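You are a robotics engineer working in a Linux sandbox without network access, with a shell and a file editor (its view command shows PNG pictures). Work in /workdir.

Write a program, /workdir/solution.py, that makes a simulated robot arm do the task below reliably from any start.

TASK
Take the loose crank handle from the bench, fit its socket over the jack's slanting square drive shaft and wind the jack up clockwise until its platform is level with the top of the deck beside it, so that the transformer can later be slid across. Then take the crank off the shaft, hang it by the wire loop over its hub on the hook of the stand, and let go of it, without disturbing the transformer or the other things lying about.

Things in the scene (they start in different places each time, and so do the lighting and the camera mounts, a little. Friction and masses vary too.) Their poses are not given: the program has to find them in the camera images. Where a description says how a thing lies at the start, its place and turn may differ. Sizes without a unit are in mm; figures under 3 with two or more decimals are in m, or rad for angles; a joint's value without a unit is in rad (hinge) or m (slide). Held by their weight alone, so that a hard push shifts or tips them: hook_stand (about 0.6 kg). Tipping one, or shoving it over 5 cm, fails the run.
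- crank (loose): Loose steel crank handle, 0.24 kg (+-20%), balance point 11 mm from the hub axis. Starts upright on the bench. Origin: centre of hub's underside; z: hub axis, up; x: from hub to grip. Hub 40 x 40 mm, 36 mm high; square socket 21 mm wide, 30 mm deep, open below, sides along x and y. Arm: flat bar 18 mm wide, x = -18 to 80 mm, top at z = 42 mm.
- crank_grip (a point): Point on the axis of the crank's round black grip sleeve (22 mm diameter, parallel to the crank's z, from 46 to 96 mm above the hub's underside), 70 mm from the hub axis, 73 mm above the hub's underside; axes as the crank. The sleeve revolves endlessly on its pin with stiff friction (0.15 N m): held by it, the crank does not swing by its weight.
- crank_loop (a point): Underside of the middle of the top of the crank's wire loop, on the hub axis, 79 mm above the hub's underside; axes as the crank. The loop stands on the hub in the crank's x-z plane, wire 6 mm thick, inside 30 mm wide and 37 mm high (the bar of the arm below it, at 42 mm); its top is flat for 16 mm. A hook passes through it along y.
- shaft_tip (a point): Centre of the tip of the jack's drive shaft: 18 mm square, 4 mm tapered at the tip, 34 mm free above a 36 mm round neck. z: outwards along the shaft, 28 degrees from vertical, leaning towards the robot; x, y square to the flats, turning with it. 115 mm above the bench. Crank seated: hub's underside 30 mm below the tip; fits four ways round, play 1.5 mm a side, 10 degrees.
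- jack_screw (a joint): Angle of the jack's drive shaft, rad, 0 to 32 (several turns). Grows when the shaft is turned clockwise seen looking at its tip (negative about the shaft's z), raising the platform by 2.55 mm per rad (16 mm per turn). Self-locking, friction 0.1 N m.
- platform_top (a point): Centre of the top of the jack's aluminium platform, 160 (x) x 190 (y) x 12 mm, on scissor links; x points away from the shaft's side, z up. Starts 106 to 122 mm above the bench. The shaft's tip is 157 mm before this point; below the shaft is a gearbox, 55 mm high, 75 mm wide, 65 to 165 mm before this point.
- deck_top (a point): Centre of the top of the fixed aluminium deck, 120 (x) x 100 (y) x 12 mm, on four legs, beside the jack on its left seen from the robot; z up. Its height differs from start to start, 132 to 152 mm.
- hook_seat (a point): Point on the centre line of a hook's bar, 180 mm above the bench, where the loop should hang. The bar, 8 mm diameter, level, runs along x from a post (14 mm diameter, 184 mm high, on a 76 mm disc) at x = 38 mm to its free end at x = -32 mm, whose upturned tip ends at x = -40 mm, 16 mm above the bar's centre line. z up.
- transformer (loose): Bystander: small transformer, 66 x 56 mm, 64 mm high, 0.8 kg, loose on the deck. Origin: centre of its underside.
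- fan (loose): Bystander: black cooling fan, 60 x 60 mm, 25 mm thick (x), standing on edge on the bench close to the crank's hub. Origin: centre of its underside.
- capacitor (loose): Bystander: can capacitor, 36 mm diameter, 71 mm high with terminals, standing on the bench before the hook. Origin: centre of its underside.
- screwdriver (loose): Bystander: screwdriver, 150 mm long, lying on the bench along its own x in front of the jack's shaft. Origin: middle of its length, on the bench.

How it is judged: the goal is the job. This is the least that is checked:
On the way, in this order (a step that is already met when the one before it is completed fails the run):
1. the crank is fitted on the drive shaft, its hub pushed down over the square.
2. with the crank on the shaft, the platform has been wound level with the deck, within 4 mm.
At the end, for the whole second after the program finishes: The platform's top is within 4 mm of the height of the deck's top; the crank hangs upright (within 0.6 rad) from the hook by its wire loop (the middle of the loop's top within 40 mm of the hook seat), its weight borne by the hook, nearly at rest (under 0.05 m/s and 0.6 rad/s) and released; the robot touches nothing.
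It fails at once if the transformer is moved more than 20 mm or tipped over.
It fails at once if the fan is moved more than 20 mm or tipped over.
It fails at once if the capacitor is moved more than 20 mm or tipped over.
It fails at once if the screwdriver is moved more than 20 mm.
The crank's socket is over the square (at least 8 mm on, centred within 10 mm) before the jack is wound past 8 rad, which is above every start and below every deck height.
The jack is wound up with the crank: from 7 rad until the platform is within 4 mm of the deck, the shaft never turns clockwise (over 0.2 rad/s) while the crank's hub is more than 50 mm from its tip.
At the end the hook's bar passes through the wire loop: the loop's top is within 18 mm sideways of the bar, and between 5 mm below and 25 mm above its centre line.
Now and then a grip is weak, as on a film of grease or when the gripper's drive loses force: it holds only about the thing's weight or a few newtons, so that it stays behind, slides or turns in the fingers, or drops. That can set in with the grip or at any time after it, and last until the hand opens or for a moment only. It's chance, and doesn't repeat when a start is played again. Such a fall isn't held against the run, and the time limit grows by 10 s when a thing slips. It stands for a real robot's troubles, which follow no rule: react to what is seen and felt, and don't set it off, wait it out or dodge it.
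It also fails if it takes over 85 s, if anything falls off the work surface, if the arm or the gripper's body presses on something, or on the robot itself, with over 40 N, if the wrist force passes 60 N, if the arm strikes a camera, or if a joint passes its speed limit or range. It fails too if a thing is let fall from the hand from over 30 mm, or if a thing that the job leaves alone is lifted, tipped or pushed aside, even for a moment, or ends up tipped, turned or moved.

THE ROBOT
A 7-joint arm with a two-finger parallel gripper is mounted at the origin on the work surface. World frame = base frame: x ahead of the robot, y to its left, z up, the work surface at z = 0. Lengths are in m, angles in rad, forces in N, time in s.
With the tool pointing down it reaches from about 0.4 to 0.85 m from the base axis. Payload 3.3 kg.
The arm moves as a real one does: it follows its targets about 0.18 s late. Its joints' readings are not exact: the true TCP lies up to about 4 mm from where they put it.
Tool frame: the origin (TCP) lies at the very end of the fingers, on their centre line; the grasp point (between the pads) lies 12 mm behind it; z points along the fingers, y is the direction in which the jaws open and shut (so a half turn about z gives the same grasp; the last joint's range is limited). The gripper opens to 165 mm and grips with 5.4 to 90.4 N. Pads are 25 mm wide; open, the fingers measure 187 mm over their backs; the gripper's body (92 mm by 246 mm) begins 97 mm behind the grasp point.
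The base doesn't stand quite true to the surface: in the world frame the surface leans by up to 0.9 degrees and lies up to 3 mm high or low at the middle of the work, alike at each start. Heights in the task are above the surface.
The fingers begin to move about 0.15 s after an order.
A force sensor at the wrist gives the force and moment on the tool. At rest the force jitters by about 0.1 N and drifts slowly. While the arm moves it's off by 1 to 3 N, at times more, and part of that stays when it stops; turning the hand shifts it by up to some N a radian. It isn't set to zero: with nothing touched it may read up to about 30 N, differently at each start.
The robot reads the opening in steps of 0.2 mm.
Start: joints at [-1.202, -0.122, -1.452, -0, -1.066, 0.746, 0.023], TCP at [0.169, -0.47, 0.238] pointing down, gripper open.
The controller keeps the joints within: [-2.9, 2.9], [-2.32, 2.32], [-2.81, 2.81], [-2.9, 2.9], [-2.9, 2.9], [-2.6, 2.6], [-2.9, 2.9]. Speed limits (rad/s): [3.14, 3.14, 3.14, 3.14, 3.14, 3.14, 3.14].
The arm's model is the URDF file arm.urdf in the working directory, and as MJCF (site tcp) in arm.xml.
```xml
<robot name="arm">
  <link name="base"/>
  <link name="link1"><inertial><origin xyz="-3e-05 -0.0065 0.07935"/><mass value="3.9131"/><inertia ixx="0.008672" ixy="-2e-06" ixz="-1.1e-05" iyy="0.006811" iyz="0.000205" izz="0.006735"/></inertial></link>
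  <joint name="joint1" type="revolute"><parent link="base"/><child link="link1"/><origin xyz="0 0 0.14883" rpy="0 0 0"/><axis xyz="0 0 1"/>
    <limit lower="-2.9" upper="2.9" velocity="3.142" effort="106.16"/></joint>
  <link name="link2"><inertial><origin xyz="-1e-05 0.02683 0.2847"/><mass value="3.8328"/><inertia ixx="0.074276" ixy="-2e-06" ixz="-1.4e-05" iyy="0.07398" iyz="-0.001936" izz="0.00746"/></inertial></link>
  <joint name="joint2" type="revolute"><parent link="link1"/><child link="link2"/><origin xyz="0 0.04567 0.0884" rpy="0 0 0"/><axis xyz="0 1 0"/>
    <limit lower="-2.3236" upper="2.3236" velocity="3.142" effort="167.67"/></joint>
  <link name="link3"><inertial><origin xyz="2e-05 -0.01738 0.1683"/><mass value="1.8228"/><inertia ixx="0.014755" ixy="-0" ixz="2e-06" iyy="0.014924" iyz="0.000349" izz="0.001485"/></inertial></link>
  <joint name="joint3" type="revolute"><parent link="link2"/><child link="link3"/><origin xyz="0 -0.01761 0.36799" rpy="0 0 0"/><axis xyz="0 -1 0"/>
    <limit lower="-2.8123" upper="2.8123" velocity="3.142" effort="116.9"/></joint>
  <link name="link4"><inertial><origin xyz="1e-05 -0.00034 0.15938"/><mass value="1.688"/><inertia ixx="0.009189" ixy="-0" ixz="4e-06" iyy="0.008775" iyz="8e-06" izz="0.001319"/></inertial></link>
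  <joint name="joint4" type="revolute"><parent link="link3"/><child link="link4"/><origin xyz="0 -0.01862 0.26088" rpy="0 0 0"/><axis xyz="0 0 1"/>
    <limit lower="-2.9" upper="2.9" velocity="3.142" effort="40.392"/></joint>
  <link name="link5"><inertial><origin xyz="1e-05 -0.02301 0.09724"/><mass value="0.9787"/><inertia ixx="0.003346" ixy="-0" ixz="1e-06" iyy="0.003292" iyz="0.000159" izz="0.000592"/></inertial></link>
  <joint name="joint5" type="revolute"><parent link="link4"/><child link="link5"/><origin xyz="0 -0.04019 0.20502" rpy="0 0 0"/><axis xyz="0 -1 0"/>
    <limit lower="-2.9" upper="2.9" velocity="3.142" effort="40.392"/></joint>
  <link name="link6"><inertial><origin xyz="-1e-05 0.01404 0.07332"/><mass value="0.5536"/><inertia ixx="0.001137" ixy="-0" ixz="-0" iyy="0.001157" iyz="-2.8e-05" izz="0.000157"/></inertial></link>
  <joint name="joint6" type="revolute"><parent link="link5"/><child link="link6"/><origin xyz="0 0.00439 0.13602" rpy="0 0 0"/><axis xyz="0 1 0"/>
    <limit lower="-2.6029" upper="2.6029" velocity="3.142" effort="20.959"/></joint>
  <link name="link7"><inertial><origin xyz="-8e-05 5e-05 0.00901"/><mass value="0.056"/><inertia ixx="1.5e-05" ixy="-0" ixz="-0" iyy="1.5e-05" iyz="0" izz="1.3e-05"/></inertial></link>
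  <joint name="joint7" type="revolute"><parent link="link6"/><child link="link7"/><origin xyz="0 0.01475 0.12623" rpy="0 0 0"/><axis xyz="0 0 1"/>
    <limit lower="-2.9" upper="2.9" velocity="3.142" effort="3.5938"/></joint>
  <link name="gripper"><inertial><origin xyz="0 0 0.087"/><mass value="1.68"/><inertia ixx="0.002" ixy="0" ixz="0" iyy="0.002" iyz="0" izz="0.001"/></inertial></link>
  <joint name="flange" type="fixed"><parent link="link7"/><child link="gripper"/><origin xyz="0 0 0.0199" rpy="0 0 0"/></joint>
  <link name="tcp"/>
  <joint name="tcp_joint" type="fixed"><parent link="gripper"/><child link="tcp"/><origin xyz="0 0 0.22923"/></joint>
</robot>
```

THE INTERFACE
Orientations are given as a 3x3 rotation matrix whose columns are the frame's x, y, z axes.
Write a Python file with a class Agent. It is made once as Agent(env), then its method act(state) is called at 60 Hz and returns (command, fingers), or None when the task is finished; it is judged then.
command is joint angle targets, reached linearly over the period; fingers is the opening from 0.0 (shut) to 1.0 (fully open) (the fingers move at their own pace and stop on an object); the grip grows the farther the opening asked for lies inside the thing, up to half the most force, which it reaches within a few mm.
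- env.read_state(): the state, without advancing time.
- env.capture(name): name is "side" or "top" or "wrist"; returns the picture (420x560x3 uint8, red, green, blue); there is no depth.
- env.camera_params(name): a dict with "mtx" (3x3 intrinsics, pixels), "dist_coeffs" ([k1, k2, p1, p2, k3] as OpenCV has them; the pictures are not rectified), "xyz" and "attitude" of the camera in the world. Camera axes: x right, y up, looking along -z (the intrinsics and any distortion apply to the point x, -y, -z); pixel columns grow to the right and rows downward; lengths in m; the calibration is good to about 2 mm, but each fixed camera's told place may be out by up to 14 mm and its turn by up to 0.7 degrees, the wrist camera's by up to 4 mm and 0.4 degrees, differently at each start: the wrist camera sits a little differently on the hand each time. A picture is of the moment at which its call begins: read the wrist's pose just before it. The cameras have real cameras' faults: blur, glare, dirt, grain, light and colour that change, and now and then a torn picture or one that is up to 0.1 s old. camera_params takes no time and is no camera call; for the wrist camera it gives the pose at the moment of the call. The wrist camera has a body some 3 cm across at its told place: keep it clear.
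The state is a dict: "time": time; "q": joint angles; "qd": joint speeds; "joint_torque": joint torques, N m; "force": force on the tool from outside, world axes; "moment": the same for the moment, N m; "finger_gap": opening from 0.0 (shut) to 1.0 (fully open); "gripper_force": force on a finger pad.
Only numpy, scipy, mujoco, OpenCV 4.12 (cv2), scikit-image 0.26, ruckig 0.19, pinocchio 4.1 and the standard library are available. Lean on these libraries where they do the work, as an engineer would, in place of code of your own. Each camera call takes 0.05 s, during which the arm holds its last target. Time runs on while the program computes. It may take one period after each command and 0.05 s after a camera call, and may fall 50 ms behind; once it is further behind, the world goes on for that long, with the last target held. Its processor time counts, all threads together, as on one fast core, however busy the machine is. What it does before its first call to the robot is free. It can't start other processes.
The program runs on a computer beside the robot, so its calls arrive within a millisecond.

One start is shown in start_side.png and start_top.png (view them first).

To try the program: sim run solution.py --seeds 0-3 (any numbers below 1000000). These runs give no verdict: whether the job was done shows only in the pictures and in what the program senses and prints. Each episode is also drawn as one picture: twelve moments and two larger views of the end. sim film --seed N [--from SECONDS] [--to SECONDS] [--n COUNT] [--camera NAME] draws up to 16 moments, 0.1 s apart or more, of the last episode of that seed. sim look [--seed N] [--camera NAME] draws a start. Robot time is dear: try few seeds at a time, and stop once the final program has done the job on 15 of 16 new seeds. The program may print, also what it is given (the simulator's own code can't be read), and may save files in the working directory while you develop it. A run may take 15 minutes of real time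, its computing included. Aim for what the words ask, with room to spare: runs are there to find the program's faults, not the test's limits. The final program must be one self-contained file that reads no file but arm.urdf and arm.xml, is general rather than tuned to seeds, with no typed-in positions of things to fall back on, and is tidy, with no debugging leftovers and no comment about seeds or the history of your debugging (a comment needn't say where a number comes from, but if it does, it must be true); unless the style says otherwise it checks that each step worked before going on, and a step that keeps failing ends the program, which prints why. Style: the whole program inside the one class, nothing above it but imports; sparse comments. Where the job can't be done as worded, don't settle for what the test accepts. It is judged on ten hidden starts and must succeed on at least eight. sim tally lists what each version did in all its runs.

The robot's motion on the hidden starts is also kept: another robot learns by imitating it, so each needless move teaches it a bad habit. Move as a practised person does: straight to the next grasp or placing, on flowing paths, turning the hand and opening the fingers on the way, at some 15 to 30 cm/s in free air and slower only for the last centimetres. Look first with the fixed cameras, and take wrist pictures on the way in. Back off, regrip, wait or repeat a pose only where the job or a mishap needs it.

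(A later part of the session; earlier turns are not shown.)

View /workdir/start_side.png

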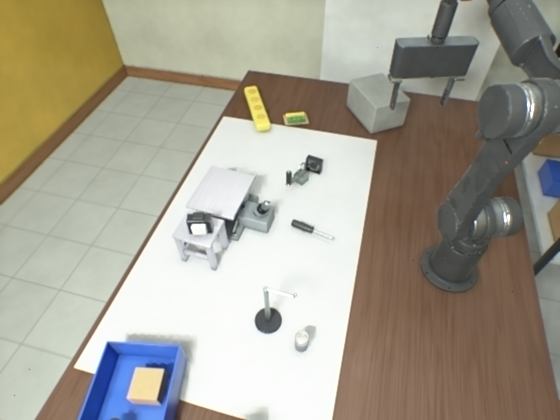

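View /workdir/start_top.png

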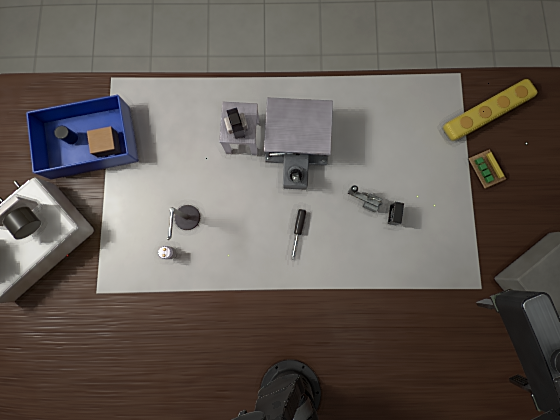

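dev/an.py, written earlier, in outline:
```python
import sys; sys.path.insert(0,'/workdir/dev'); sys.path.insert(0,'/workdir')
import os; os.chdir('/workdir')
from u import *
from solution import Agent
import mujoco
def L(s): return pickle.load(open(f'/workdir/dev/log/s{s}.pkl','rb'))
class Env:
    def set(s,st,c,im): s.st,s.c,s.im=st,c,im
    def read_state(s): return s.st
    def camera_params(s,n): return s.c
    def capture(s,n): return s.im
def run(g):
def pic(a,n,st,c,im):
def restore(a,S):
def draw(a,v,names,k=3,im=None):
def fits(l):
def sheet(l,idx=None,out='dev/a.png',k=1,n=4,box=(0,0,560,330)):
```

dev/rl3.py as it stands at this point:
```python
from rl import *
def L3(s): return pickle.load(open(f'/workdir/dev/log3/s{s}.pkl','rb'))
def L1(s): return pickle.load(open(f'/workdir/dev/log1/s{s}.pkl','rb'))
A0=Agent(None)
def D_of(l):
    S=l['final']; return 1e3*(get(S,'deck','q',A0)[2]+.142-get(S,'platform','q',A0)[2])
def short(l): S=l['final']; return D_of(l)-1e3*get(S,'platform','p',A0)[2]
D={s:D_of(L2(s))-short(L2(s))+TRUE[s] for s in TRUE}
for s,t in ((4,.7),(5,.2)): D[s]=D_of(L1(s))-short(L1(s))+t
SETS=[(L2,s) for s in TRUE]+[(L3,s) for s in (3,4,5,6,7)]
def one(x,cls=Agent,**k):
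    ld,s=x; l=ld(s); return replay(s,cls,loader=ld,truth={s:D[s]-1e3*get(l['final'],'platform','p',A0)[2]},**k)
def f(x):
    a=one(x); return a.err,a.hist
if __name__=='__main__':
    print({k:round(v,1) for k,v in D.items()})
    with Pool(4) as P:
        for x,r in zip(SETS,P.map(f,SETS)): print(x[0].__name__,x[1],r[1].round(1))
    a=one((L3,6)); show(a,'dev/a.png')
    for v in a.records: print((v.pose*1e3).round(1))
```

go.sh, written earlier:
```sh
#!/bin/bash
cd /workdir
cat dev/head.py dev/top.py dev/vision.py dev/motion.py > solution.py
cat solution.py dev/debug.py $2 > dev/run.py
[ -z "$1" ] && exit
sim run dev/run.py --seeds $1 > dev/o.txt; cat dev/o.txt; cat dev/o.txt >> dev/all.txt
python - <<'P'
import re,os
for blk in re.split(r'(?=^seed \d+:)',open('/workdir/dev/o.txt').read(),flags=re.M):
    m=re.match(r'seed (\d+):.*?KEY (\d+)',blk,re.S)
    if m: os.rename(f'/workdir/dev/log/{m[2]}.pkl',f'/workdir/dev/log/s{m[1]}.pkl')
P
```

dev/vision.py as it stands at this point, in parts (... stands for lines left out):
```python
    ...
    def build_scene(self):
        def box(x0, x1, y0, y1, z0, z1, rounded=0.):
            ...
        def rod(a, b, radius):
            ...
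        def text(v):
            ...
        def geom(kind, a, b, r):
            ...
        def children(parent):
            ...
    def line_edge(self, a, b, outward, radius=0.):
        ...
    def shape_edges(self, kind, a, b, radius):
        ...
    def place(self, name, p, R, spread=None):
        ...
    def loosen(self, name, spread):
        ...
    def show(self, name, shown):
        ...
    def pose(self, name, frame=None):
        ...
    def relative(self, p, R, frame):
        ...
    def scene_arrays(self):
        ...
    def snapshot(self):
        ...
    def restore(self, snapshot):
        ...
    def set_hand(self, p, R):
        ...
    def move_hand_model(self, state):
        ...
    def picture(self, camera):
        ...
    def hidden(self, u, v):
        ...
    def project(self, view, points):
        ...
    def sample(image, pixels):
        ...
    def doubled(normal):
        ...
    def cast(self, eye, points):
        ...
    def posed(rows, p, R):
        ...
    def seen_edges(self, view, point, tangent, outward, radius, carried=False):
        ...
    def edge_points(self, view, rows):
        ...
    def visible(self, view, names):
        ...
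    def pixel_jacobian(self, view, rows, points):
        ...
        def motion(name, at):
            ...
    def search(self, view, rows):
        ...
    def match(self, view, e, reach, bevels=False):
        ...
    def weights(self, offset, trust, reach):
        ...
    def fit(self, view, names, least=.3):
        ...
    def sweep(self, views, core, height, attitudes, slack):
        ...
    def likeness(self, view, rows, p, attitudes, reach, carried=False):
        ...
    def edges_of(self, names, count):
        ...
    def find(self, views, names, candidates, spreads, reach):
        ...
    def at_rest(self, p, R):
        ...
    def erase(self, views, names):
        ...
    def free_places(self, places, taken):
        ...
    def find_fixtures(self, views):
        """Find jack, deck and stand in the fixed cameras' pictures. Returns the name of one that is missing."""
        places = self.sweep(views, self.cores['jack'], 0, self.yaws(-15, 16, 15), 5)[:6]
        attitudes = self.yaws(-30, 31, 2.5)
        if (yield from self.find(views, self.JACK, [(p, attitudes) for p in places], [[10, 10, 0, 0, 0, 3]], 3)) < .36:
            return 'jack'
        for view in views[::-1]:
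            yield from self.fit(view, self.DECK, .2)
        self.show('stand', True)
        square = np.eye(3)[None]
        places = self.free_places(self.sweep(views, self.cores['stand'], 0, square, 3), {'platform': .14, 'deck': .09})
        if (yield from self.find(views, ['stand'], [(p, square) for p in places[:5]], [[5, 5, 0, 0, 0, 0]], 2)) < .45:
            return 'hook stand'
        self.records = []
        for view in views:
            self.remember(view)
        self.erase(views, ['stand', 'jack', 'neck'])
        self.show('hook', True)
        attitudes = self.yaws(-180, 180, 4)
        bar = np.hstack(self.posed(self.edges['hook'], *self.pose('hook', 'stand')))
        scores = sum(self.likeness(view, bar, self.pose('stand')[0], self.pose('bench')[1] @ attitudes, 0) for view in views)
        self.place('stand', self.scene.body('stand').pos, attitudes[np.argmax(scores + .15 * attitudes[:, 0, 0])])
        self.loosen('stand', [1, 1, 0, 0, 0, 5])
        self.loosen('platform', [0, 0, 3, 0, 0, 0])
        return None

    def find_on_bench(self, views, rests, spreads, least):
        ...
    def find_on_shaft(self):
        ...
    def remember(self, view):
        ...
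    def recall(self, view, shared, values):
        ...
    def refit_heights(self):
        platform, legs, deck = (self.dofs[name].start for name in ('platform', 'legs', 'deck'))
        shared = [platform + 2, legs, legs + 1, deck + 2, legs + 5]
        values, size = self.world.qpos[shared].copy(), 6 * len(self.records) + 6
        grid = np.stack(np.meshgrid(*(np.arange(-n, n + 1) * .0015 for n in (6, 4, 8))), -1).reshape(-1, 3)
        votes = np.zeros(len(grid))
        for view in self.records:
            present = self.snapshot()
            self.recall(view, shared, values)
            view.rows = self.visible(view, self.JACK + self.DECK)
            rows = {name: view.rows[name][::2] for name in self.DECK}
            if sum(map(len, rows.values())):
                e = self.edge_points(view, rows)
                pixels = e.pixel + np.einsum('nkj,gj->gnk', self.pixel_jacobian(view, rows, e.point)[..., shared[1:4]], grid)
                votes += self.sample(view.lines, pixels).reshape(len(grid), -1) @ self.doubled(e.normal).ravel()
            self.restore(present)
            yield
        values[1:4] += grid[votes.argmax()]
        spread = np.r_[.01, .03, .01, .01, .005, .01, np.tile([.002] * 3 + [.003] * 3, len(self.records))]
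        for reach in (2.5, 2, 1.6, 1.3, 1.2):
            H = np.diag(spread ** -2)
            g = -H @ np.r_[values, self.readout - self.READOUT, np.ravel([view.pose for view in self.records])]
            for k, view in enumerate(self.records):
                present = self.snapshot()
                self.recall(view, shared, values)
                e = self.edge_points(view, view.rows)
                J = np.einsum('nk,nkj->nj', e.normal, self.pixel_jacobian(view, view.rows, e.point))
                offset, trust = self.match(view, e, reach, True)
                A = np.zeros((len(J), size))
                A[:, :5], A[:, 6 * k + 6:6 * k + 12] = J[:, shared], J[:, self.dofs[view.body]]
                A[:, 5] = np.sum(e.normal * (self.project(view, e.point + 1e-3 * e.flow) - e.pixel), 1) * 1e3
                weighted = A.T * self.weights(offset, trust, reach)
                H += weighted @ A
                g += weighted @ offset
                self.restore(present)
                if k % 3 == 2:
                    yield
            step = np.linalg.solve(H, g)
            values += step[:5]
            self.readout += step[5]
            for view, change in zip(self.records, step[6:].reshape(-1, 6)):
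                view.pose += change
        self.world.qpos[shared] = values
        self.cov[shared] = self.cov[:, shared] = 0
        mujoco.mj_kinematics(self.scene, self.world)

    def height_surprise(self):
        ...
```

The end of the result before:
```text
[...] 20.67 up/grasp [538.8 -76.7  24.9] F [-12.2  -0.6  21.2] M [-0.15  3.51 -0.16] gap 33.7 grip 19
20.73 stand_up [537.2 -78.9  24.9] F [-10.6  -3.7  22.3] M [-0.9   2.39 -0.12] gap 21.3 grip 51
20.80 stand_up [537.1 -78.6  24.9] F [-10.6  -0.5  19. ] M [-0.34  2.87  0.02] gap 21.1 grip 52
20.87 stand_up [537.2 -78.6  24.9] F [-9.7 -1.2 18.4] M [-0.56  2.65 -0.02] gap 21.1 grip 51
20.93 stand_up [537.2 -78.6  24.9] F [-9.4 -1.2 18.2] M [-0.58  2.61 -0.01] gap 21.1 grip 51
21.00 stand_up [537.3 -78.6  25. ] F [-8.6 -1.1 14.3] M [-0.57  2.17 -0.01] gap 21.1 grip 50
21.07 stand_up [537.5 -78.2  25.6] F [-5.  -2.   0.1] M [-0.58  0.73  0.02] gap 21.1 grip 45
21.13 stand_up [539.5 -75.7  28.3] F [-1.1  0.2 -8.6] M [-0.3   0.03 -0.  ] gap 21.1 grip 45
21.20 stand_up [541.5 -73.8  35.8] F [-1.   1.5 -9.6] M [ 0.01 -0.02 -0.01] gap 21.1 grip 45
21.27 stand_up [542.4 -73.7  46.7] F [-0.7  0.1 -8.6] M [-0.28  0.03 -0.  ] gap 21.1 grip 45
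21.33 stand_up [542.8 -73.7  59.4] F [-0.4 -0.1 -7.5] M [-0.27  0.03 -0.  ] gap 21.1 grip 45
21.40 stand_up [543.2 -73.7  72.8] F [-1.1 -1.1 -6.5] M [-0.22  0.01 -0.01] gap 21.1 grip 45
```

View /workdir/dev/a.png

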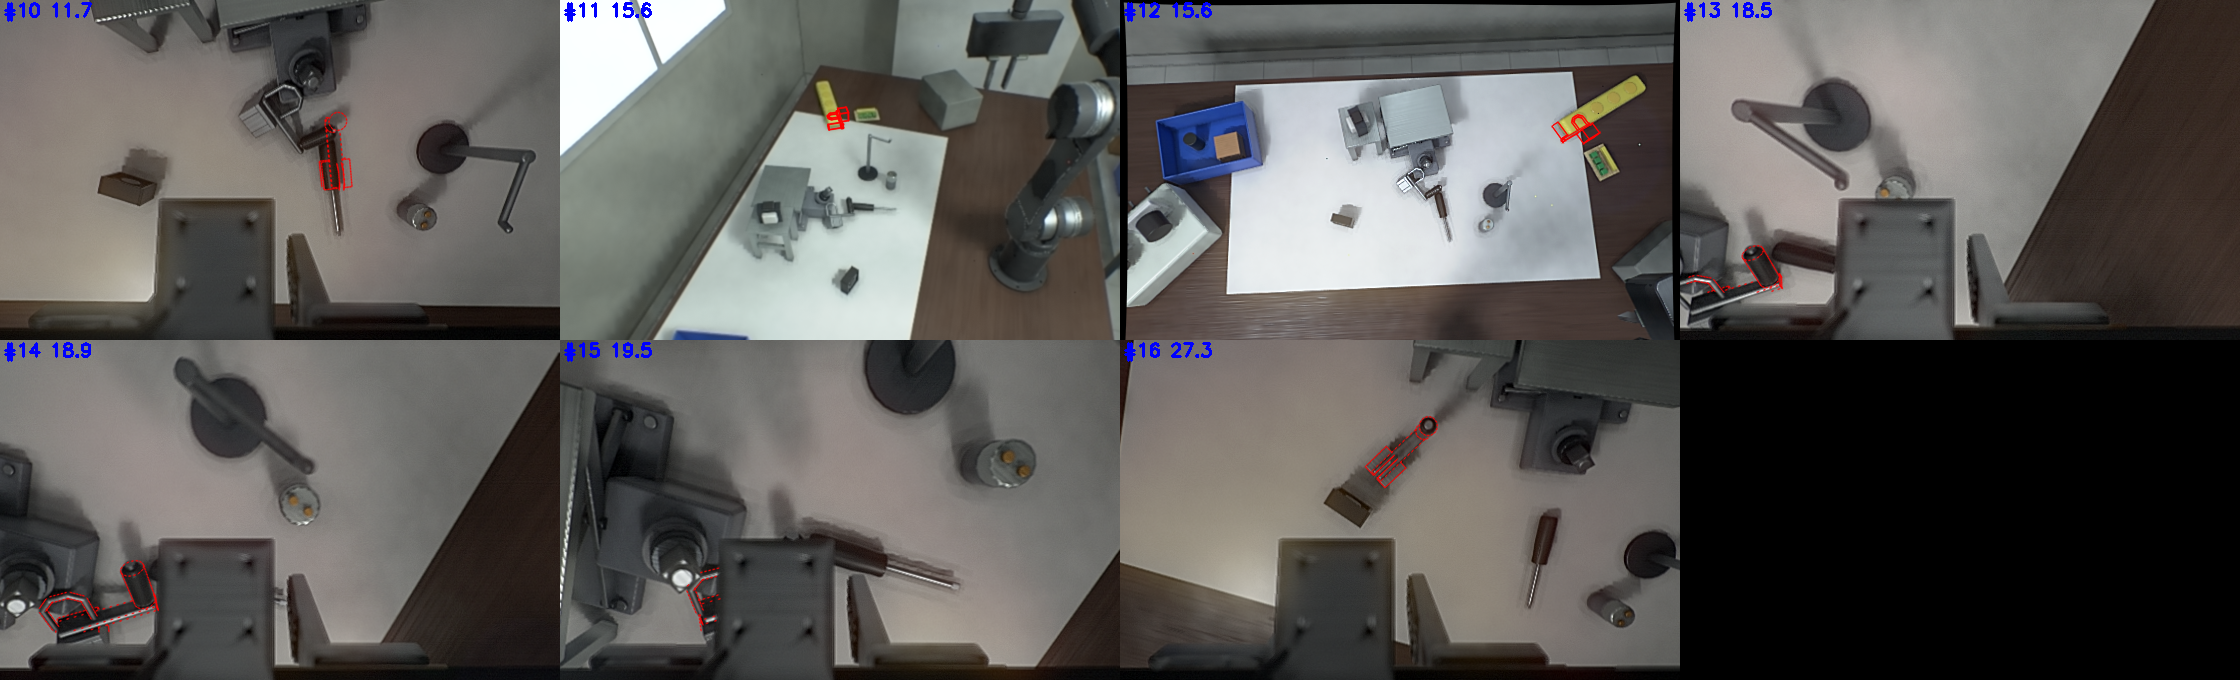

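```bash
cd /workdir/dev && cat > det.py <<'E'
from an import *
from multiprocessing import Pool
import time
def f(x):
    s,k=x
    o=load(s); k=min(k,len(o['top'][1])-1)
    class E:
        def read_state(z): return o['st']
        def camera_params(z,n): return o[n][0]
        def capture(z,n): z.n=getattr(z,'n',0)+1; return o[n][1][min(k,len(o[n][1])-1)]
    e=E(); a=Agent(e); a.state=o['st']; V=[]; pic0=a.picture; sh=[]; find0=a.find
    def picture(n):
        v=pic0(n); v.im=cv2.undistort(e.capture(n),o[n][0]['mtx'],o[n][0]['dist_coeffs']); V.append(v); return v
    def find(*z):
        r=yield from find0(*z); sh.append(round(r,2)); return r
    a.picture=picture; a.find=find; t=time.process_time()
    try: run(a.survey())
    except RuntimeError as err: print(s,'FAIL',err)
    P=lambda n:(*(a.pose(n)[0][:2]*1e3).round().astype(int).tolist(),round(np.degrees(a.yaw_of(a.pose(n)[1]))))
    return (s,k,len(V),sh,P('jack'),P('hook'),P('crank'),round(time.process_time()-t,2),a.height_surprise()),draw(a,V[-2],a.JACK+a.DECK+a.STAND+['crank'],2)[100:580,260:940]
if __name__=='__main__':
    print(len(load(0)['top'][1]))
    with Pool(4) as P: R=P.map(f,[(s,k) for s in range(20) for k in (0,1)])
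    for r in R: print(*r[0])
    cv2.imwrite('dev/a.png',grid([r[1] for r in R[::2]][8:],3))
E
OPENBLAS_NUM_THREADS=1 python det.py
```

View /workdir/dev/a.png

```text
2
0 0 3 [0.65, 0.8, 0.66] (614, 47, -11) (414, 300, -8) (497, -136, 47) 0.48 0.0
0 1 3 [0.66, 0.79, 0.67] (614, 47, -11) (414, 300, -8) (497, -136, 47) 0.52 0.0
1 0 3 [0.73, 0.84, 0.6] (642, -42, 10) (487, -252, -8) (586, 139, -36) 0.47 0.0
1 1 3 [0.73, 0.85, 0.6] (642, -42, 10) (487, -252, -8) (586, 139, -36) 0.56 0.0
2 0 3 [0.63, 0.86, 0.62] (620, -45, -9) (481, -274, 4) (568, 286, -9) 0.68 0.0
2 1 3 [0.64, 0.86, 0.63] (617, -46, -9) (478, -275, 4) (565, 284, -9) 0.56 0.0
3 0 3 [0.67, 0.79, 0.72] (625, 6, 2) (435, 276, 16) (560, -252, 38) 0.56 0.0
3 1 3 [0.68, 0.8, 0.7] (625, 6, 2) (434, 276, 16) (559, -252, 38) 0.59 0.0
4 0 3 [0.57, 0.83, 0.66] (665, -7, -9) (470, 273, -20) (551, -190, 72) 0.49 0.0
4 1 3 [0.58, 0.86, 0.68] (665, -7, -9) (470, 273, -20) (551, -190, 73) 0.53 0.0
5 0 3 [0.64, 0.88, 0.58] (637, -36, -5) (387, -255, 8) (531, 340, 55) 0.56 0.0
5 1 3 [0.62, 0.88, 0.57] (636, -36, -4) (387, -254, 8) (531, 340, 55) 0.48 0.0
6 0 3 [0.66, 0.86, 0.56] (622, 32, -3) (415, -285, 20) (560, 332, 44) 0.56 0.0
6 1 3 [0.66, 0.86, 0.57] (622, 34, -3) (414, -281, 16) (560, 334, 44) 0.63 0.0
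7 0 3 [0.64, 0.83, 0.62] (647, 55, -6) (479, -317, 0) (528, 276, -11) 0.55 0.0
7 1 3 [0.64, 0.84, 0.65] (647, 55, -6) (478, -318, 0) (528, 276, -10) 0.5 0.0
8 0 3 [0.7, 0.86, 0.47] (586, 60, 7) (500, 179, -4) (500, -222, 51) 0.66 0.0
8 1 3 [0.7, 0.86, 0.49] (586, 62, 7) (500, 180, -4) (500, -220, 52) 0.62 0.0
9 0 3 [0.64, 0.76, 0.62] (640, -3, 7) (431, 226, -8) (436, -266, 70) 0.49 0.0
9 1 3 [0.63, 0.76, 0.63] (640, -5, 7) (431, 224, -8) (436, -269, 70) 0.58 0.0
10 0 3 [0.68, 0.86, 0.6] (671, 2, -8) (424, -216, -8) (531, 234, 33) 0.65 0.0
10 1 3 [0.67, 0.87, 0.62] (672, 1, -8) (425, -219, -8) (531, 234, 34) 0.57 0.0
11 0 3 [0.44, 0.72, 0.58] (597, 4, -10) (499, -234, 20) (503, 239, -52) 0.59 0.0
11 1 3 [0.59, 0.79, 0.6] (598, 4, -10) (501, -234, 20) (504, 239, -53) 0.49 0.0
12 0 3 [0.62, 0.82, 0.7] (598, 63, -7) (426, 233, -12) (596, -348, -5) 0.57 0.0
12 1 3 [0.62, 0.84, 0.63] (598, 64, -7) (426, 234, -12) (597, -350, -6) 0.55 0.0
13 0 3 [0.64, 0.81, 0.69] (630, 44, -5) (426, -247, 16) (479, 340, 45) 0.6 0.0
13 1 3 [0.65, 0.81, 0.7] (630, 44, -5) (425, -247, 16) (479, 340, 45) 0.56 0.0
14 0 3 [0.65, 0.8, 0.68] (633, -62, 8) (441, -285, 20) (533, 248, -18) 0.57 0.0
14 1 3 [0.68, 0.79, 0.67] (633, -61, 8) (440, -284, 20) (533, 250, -18) 0.6 0.0
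15 0 3 [0.62, 0.81, 0.71] (646, 44, -10) (521, -298, 0) (497, 156, -79) 0.53 0.0
15 1 3 [0.61, 0.78, 0.71] (645, 43, -10) (520, -298, 0) (496, 156, -79) 0.58 0.0
16 0 3 [0.62, 0.86, 0.6] (601, 20, -4) (480, -350, -8) (595, 379, 73) 0.59 0.0
16 1 3 [0.64, 0.86, 0.61] (607, 16, -3) (486, -354, -8) (600, 376, 73) 0.61 0.0
17 0 3 [0.69, 0.83, 0.75] (608, -36, -3) (397, 291, -16) (564, -246, 43) 0.62 0.0
17 1 3 [0.7, 0.82, 0.75] (604, -36, -3) (393, 291, -16) (560, -246, 43) 0.58 0.0
18 0 3 [0.63, 0.85, 0.62] (614, 72, -9) (413, -260, 0) (512, 388, 56) 0.65 0.0
18 1 3 [0.63, 0.86, 0.63] (613, 68, -9) (413, -263, 0) (512, 385, 56) 0.7 0.0
19 0 3 [0.6, 0.85, 0.67] (615, 3, -9) (511, 251, -4) (571, -221, 38) 0.73 0.0
19 1 3 [0.6, 0.87, 0.67] (615, 4, -9) (511, 252, -4) (571, -220, 38) 0.58 0.0
```

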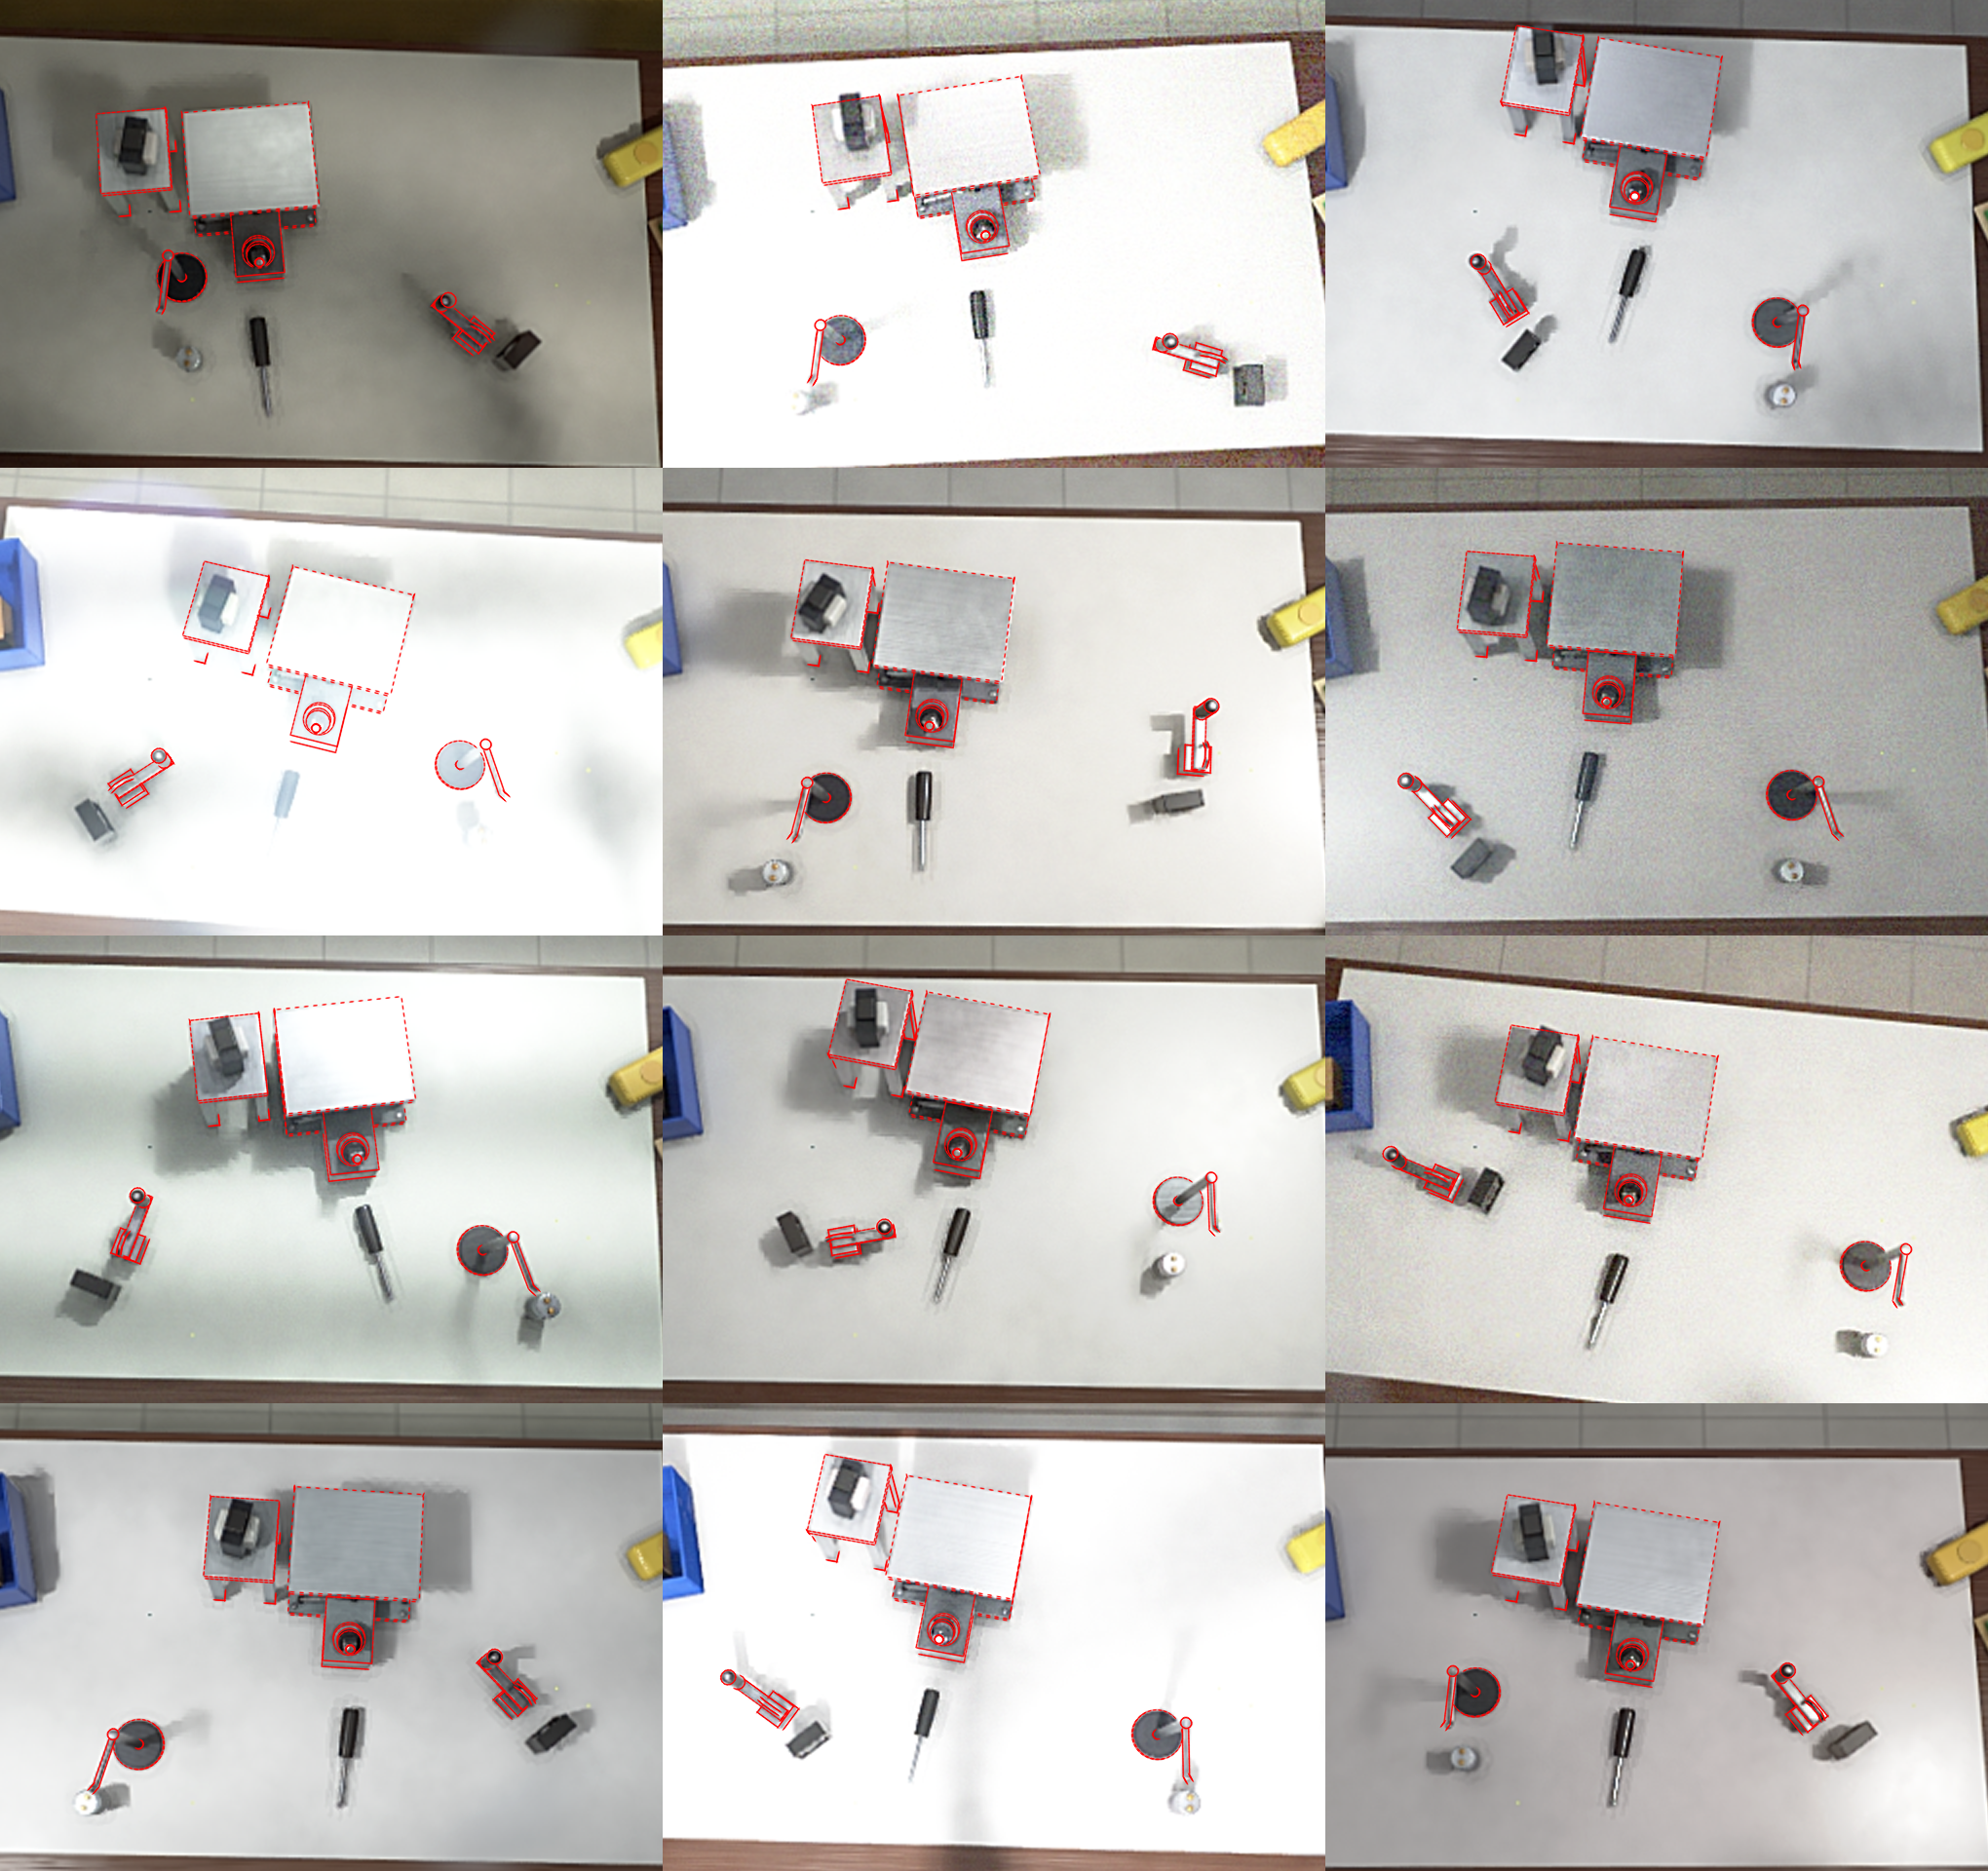

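```bash
cd /workdir/dev && python - <<'E'
def sub(f,*pairs):
    s=open(f).read()
    for a,b in pairs:
        if isinstance(a,tuple): a=s[s.index(a[0]):s.index(a[1])]
        assert a in s,a
        s=s.replace(a,b)
    open(f,'w').write(s)
sub('vision.py',
("""        for view in views[::-1]:
            yield from self.fit(view, self.DECK, .2)
""","""        shares = []
        for view in views[::-1]:
            shares.append((yield from self.fit(view, self.DECK, .2)))
        if max(shares) < .3:
            return 'deck'
"""),
("""                offset, trust = self.match(view, e, reach, True)
""","""                offset, trust = self.match(view, e, reach, True)
                found = (trust > .15) & (np.abs(offset) < 1.5)
                view.deck_edges = found[len(found) - len(view.rows['deck']):].sum()
"""))
E
./go.sh; OPENBLAS_NUM_THREADS=1 python - <<'E'
from rl3 import *
def f(x):
    a=one(x); return round(a.err,1),[(int(v.deck_edges),len(v.rows['deck'])) for v in a.records]
with Pool(4) as P:
    for r in P.map(f,SETS): print(r)
E
sed -i 's/    a.picture=picture; a.find=find;/    fit0=a.fit\n    def fit(v,n,*z):\n        r=yield from fit0(v,n,*z)\n        if n is a.DECK: sh.append(("deck",round(r,2)))\n        return r\n    a.fit=fit; a.picture=picture; a.find=find;/' det.py; OPENBLAS_NUM_THREADS=1 python det.py | cut -c1-70 | awk 'NR%2==0'
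OPENBLAS_NUM_THREADS=1 python - <<'E'
from an import *
a=Agent(Env()); im=np.full((900,1800,3),255,np.uint8)
for r,s in enumerate((8,10,12)):
    l=L(s); K=[k for k in l['ticks'] if 'probe' not in k['phase']]; t=np.array([k['time'] for k in K]); p=np.array([a.fk(k['q'])[0] for k in K])
    v=np.linalg.norm(p[4:]-p[:-4],axis=1)/(t[4:]-t[:-4]); y0=280+300*r
    for g in (0,.1,.2,.3): cv2.line(im,(0,int(y0-g*700)),(1800,int(y0-g*700)),(200,200,200))
    cv2.polylines(im,[np.c_[t[2:-2]*65,y0-v*700].astype(np.int32)],0,(0,0,0),2)
    for j,(tt,n) in enumerate(l['notes']): cv2.putText(im,n.split('/')[-1],(int(tt*65),y0-230-14*(j%3)),0,.45,(200,0,0)); cv2.line(im,(int(tt*65),y0),(int(tt*65),y0-230),(255,180,180))
cv2.imwrite('dev/a.png',im)
E
```

View /workdir/dev/a.png

```text
(np.float64(0.5), [(57, 92), (83, 90), (34, 45), (56, 72), (35, 46), (36, 46), (74, 82)])
(np.float64(0.0), [(63, 88), (79, 90), (34, 38), (50, 66), (51, 73)])
(np.float64(0.6), [(74, 89), (76, 85), (35, 43), (67, 77), (56, 67), (34, 45), (70, 85), (63, 74), (44, 51)])
(np.float64(0.3), [(72, 87), (84, 89), (11, 27), (49, 62), (13, 29), (44, 62), (23, 34)])
(np.float64(-0.8), [(56, 87), (84, 96), (54, 67), (52, 70), (69, 86), (54, 66), (21, 32), (45, 48), (63, 69)])
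(np.float64(-0.3), [(82, 92), (73, 89), (42, 58), (45, 59), (57, 73), (50, 74), (35, 53), (25, 34), (48, 67)])
(np.float64(-0.0), [(68, 91), (56, 90), (22, 28), (51, 63), (35, 44), (30, 36), (55, 70), (39, 47)])
(np.float64(0.2), [(41, 88), (89, 94), (61, 70), (63, 72), (76, 85), (60, 72), (27, 45), (31, 33), (73, 83)])
(np.float64(-0.3), [(63, 88), (47, 89), (32, 45), (64, 79), (50, 75), (28, 35)])
(np.float64(-0.2), [(67, 88), (83, 89), (47, 51), (44, 49), (33, 38), (29, 37), (68, 86), (37, 46), (28, 32)])
(np.float64(0.8), [(74, 89), (76, 85), (38, 44), (66, 77), (59, 69), (22, 26), (58, 69), (71, 84), (57, 69)])
(np.float64(0.4), [(53, 87), (94, 97), (30, 40), (53, 69), (48, 74), (29, 37), (35, 41), (51, 72), (53, 73)])
(np.float64(-0.2), [(61, 88), (72, 90), (70, 86), (74, 86), (53, 76), (74, 86), (52, 60), (35, 40), (31, 34)])
(np.float64(1.6), [(72, 87), (83, 89), (14, 26), (49, 61), (37, 45), (37, 52), (46, 59), (22, 38)])
(np.float64(-0.4), [(57, 87), (85, 95), (57, 72), (53, 74), (68, 86), (54, 70), (48, 57), (33, 35), (63, 74)])
0 0 3 [0.65, ('deck', 0.69), ('deck', 0.55), 0.8, 0.66] (614, 47, -11)
1 0 3 [0.73, ('deck', 0.79), ('deck', 0.5), 0.84, 0.6] (642, -42, 10) 
2 0 3 [0.63, ('deck', 0.82), ('deck', 0.59), 0.86, 0.62] (620, -45, -9
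3 0 3 [0.67, ('deck', 0.71), ('deck', 0.62), 0.79, 0.72] (625, 6, 2) (
4 0 3 [0.57, ('deck', 0.7), ('deck', 0.39), 0.83, 0.66] (665, -7, -9) 
5 0 3 [0.64, ('deck', 0.7), ('deck', 0.55), 0.88, 0.58] (637, -36, -5)
6 0 3 [0.66, ('deck', 0.77), ('deck', 0.58), 0.86, 0.56] (622, 32, -3)
7 0 3 [0.64, ('deck', 0.61), ('deck', 0.52), 0.83, 0.62] (647, 55, -6)
8 0 3 [0.7, ('deck', 0.82), ('deck', 0.53), 0.86, 0.47] (586, 60, 7) (
9 0 3 [0.64, ('deck', 0.51), ('deck', 0.6), 0.76, 0.62] (640, -3, 7) (
10 0 3 [0.68, ('deck', 0.77), ('deck', 0.5), 0.86, 0.6] (671, 2, -8) (
11 0 3 [0.44, ('deck', 0.45), ('deck', 0.41), 0.72, 0.58] (597, 4, -10
12 0 3 [0.62, ('deck', 0.85), ('deck', 0.53), 0.82, 0.7] (598, 63, -7)
13 0 3 [0.64, ('deck', 0.75), ('deck', 0.64), 0.81, 0.69] (630, 44, -5
14 0 3 [0.65, ('deck', 0.79), ('deck', 0.53), 0.8, 0.68] (633, -62, 8)
15 0 3 [0.62, ('deck', 0.7), ('deck', 0.45), 0.81, 0.71] (646, 44, -10
16 0 3 [0.62, ('deck', 0.67), ('deck', 0.42), 0.86, 0.6] (601, 20, -4)
17 0 3 [0.69, ('deck', 0.8), ('deck', 0.58), 0.83, 0.75] (608, -36, -3
18 0 3 [0.63, ('deck', 0.65), ('deck', 0.62), 0.85, 0.62] (614, 72, -9
19 0 3 [0.6, ('deck', 0.77), ('deck', 0.5), 0.85, 0.67] (615, 3, -9) (
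```

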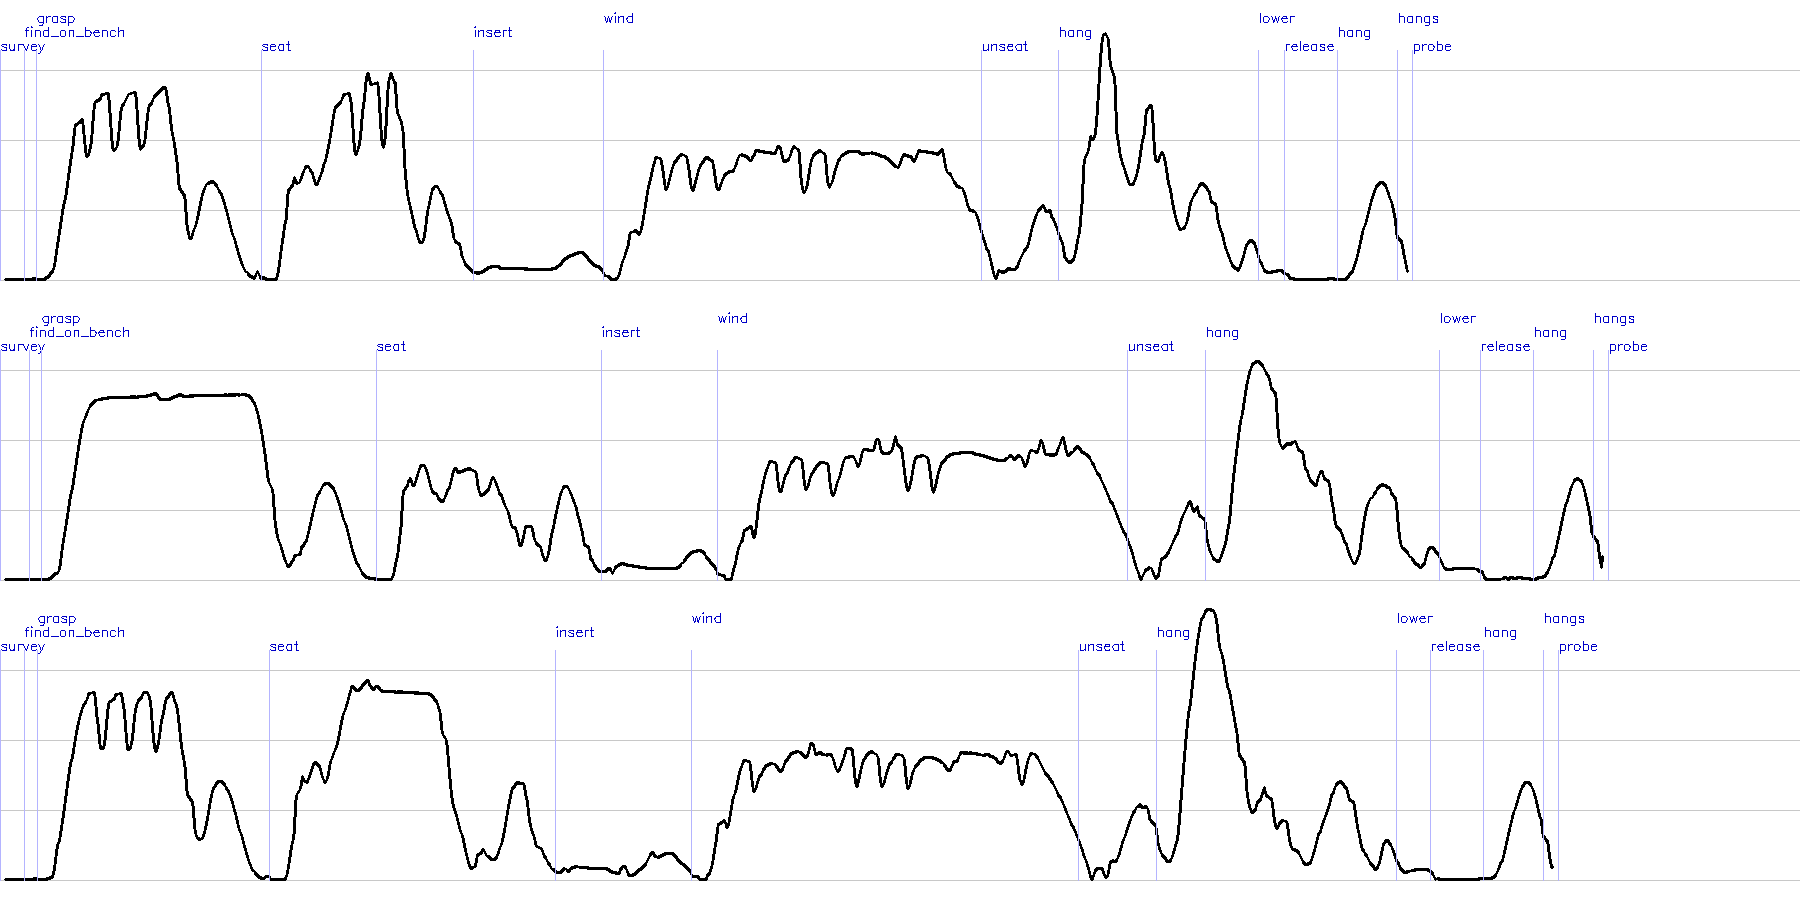

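```bash
cd /workdir/dev && OPENBLAS_NUM_THREADS=1 python - <<'E'
from an import *
from scipy.signal import lfilter
from scipy.optimize import minimize
l=L(12); K=[k for k in l['ticks'] if k['time']<4]; dt=1/600; T=np.arange(0,4,dt)
tt=[];cc=[];prev=K[0]['q'][0]
t=np.array([k['time'] for k in K]); q=np.array([k['q'][0] for k in K])
for i,k in enumerate(K[:-1]):
    tt+=[t[i+1]-1/60+1e-6,t[i+1]]; cc+=[prev,k['cmd'][0]]; prev=k['cmd'][0]
u=np.interp(T,tt,cc)
def sim(u,p):
    y=np.interp(T-p[0],T,u)-u[0]
    for tau in p[1:]:
        a=np.exp(-dt/abs(tau)); y=lfilter([1-a],[1,-a],y)
    return y+u[0]
r=minimize(lambda p:np.std(np.interp(t,T,sim(u,p))-q),[.03,.08,.04,.02],method='Nelder-Mead'); print(r.x,r.fun)
for name,pre,post in (('now',[],[]),('post3',[],[1,1,1]),('post1',[],[3]),('half',[1.5],[1.5]),('half2',[.75,.75],[.75,.75]),('post6',[],[.5]*6)):
    st=[1]*90+[1+x for x in pre]+[0]*3+[1+x for x in post]+[1]*200
    uu=np.interp(T,np.arange(len(st))/60,np.cumsum(st)/60); v=np.gradient(sim(uu,r.x),dt)[700:2000]; print(name,v.min().round(2),v.max().round(2))
E
```

```text
[0.06379935 0.03698228 0.036923   0.03694758] 0.0008026407345781626
now 0.65 1.0
post3 0.73 1.13
post1 0.77 1.09
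half 0.92 1.08
half2 0.88 1.1
post6 0.7 1.18
```

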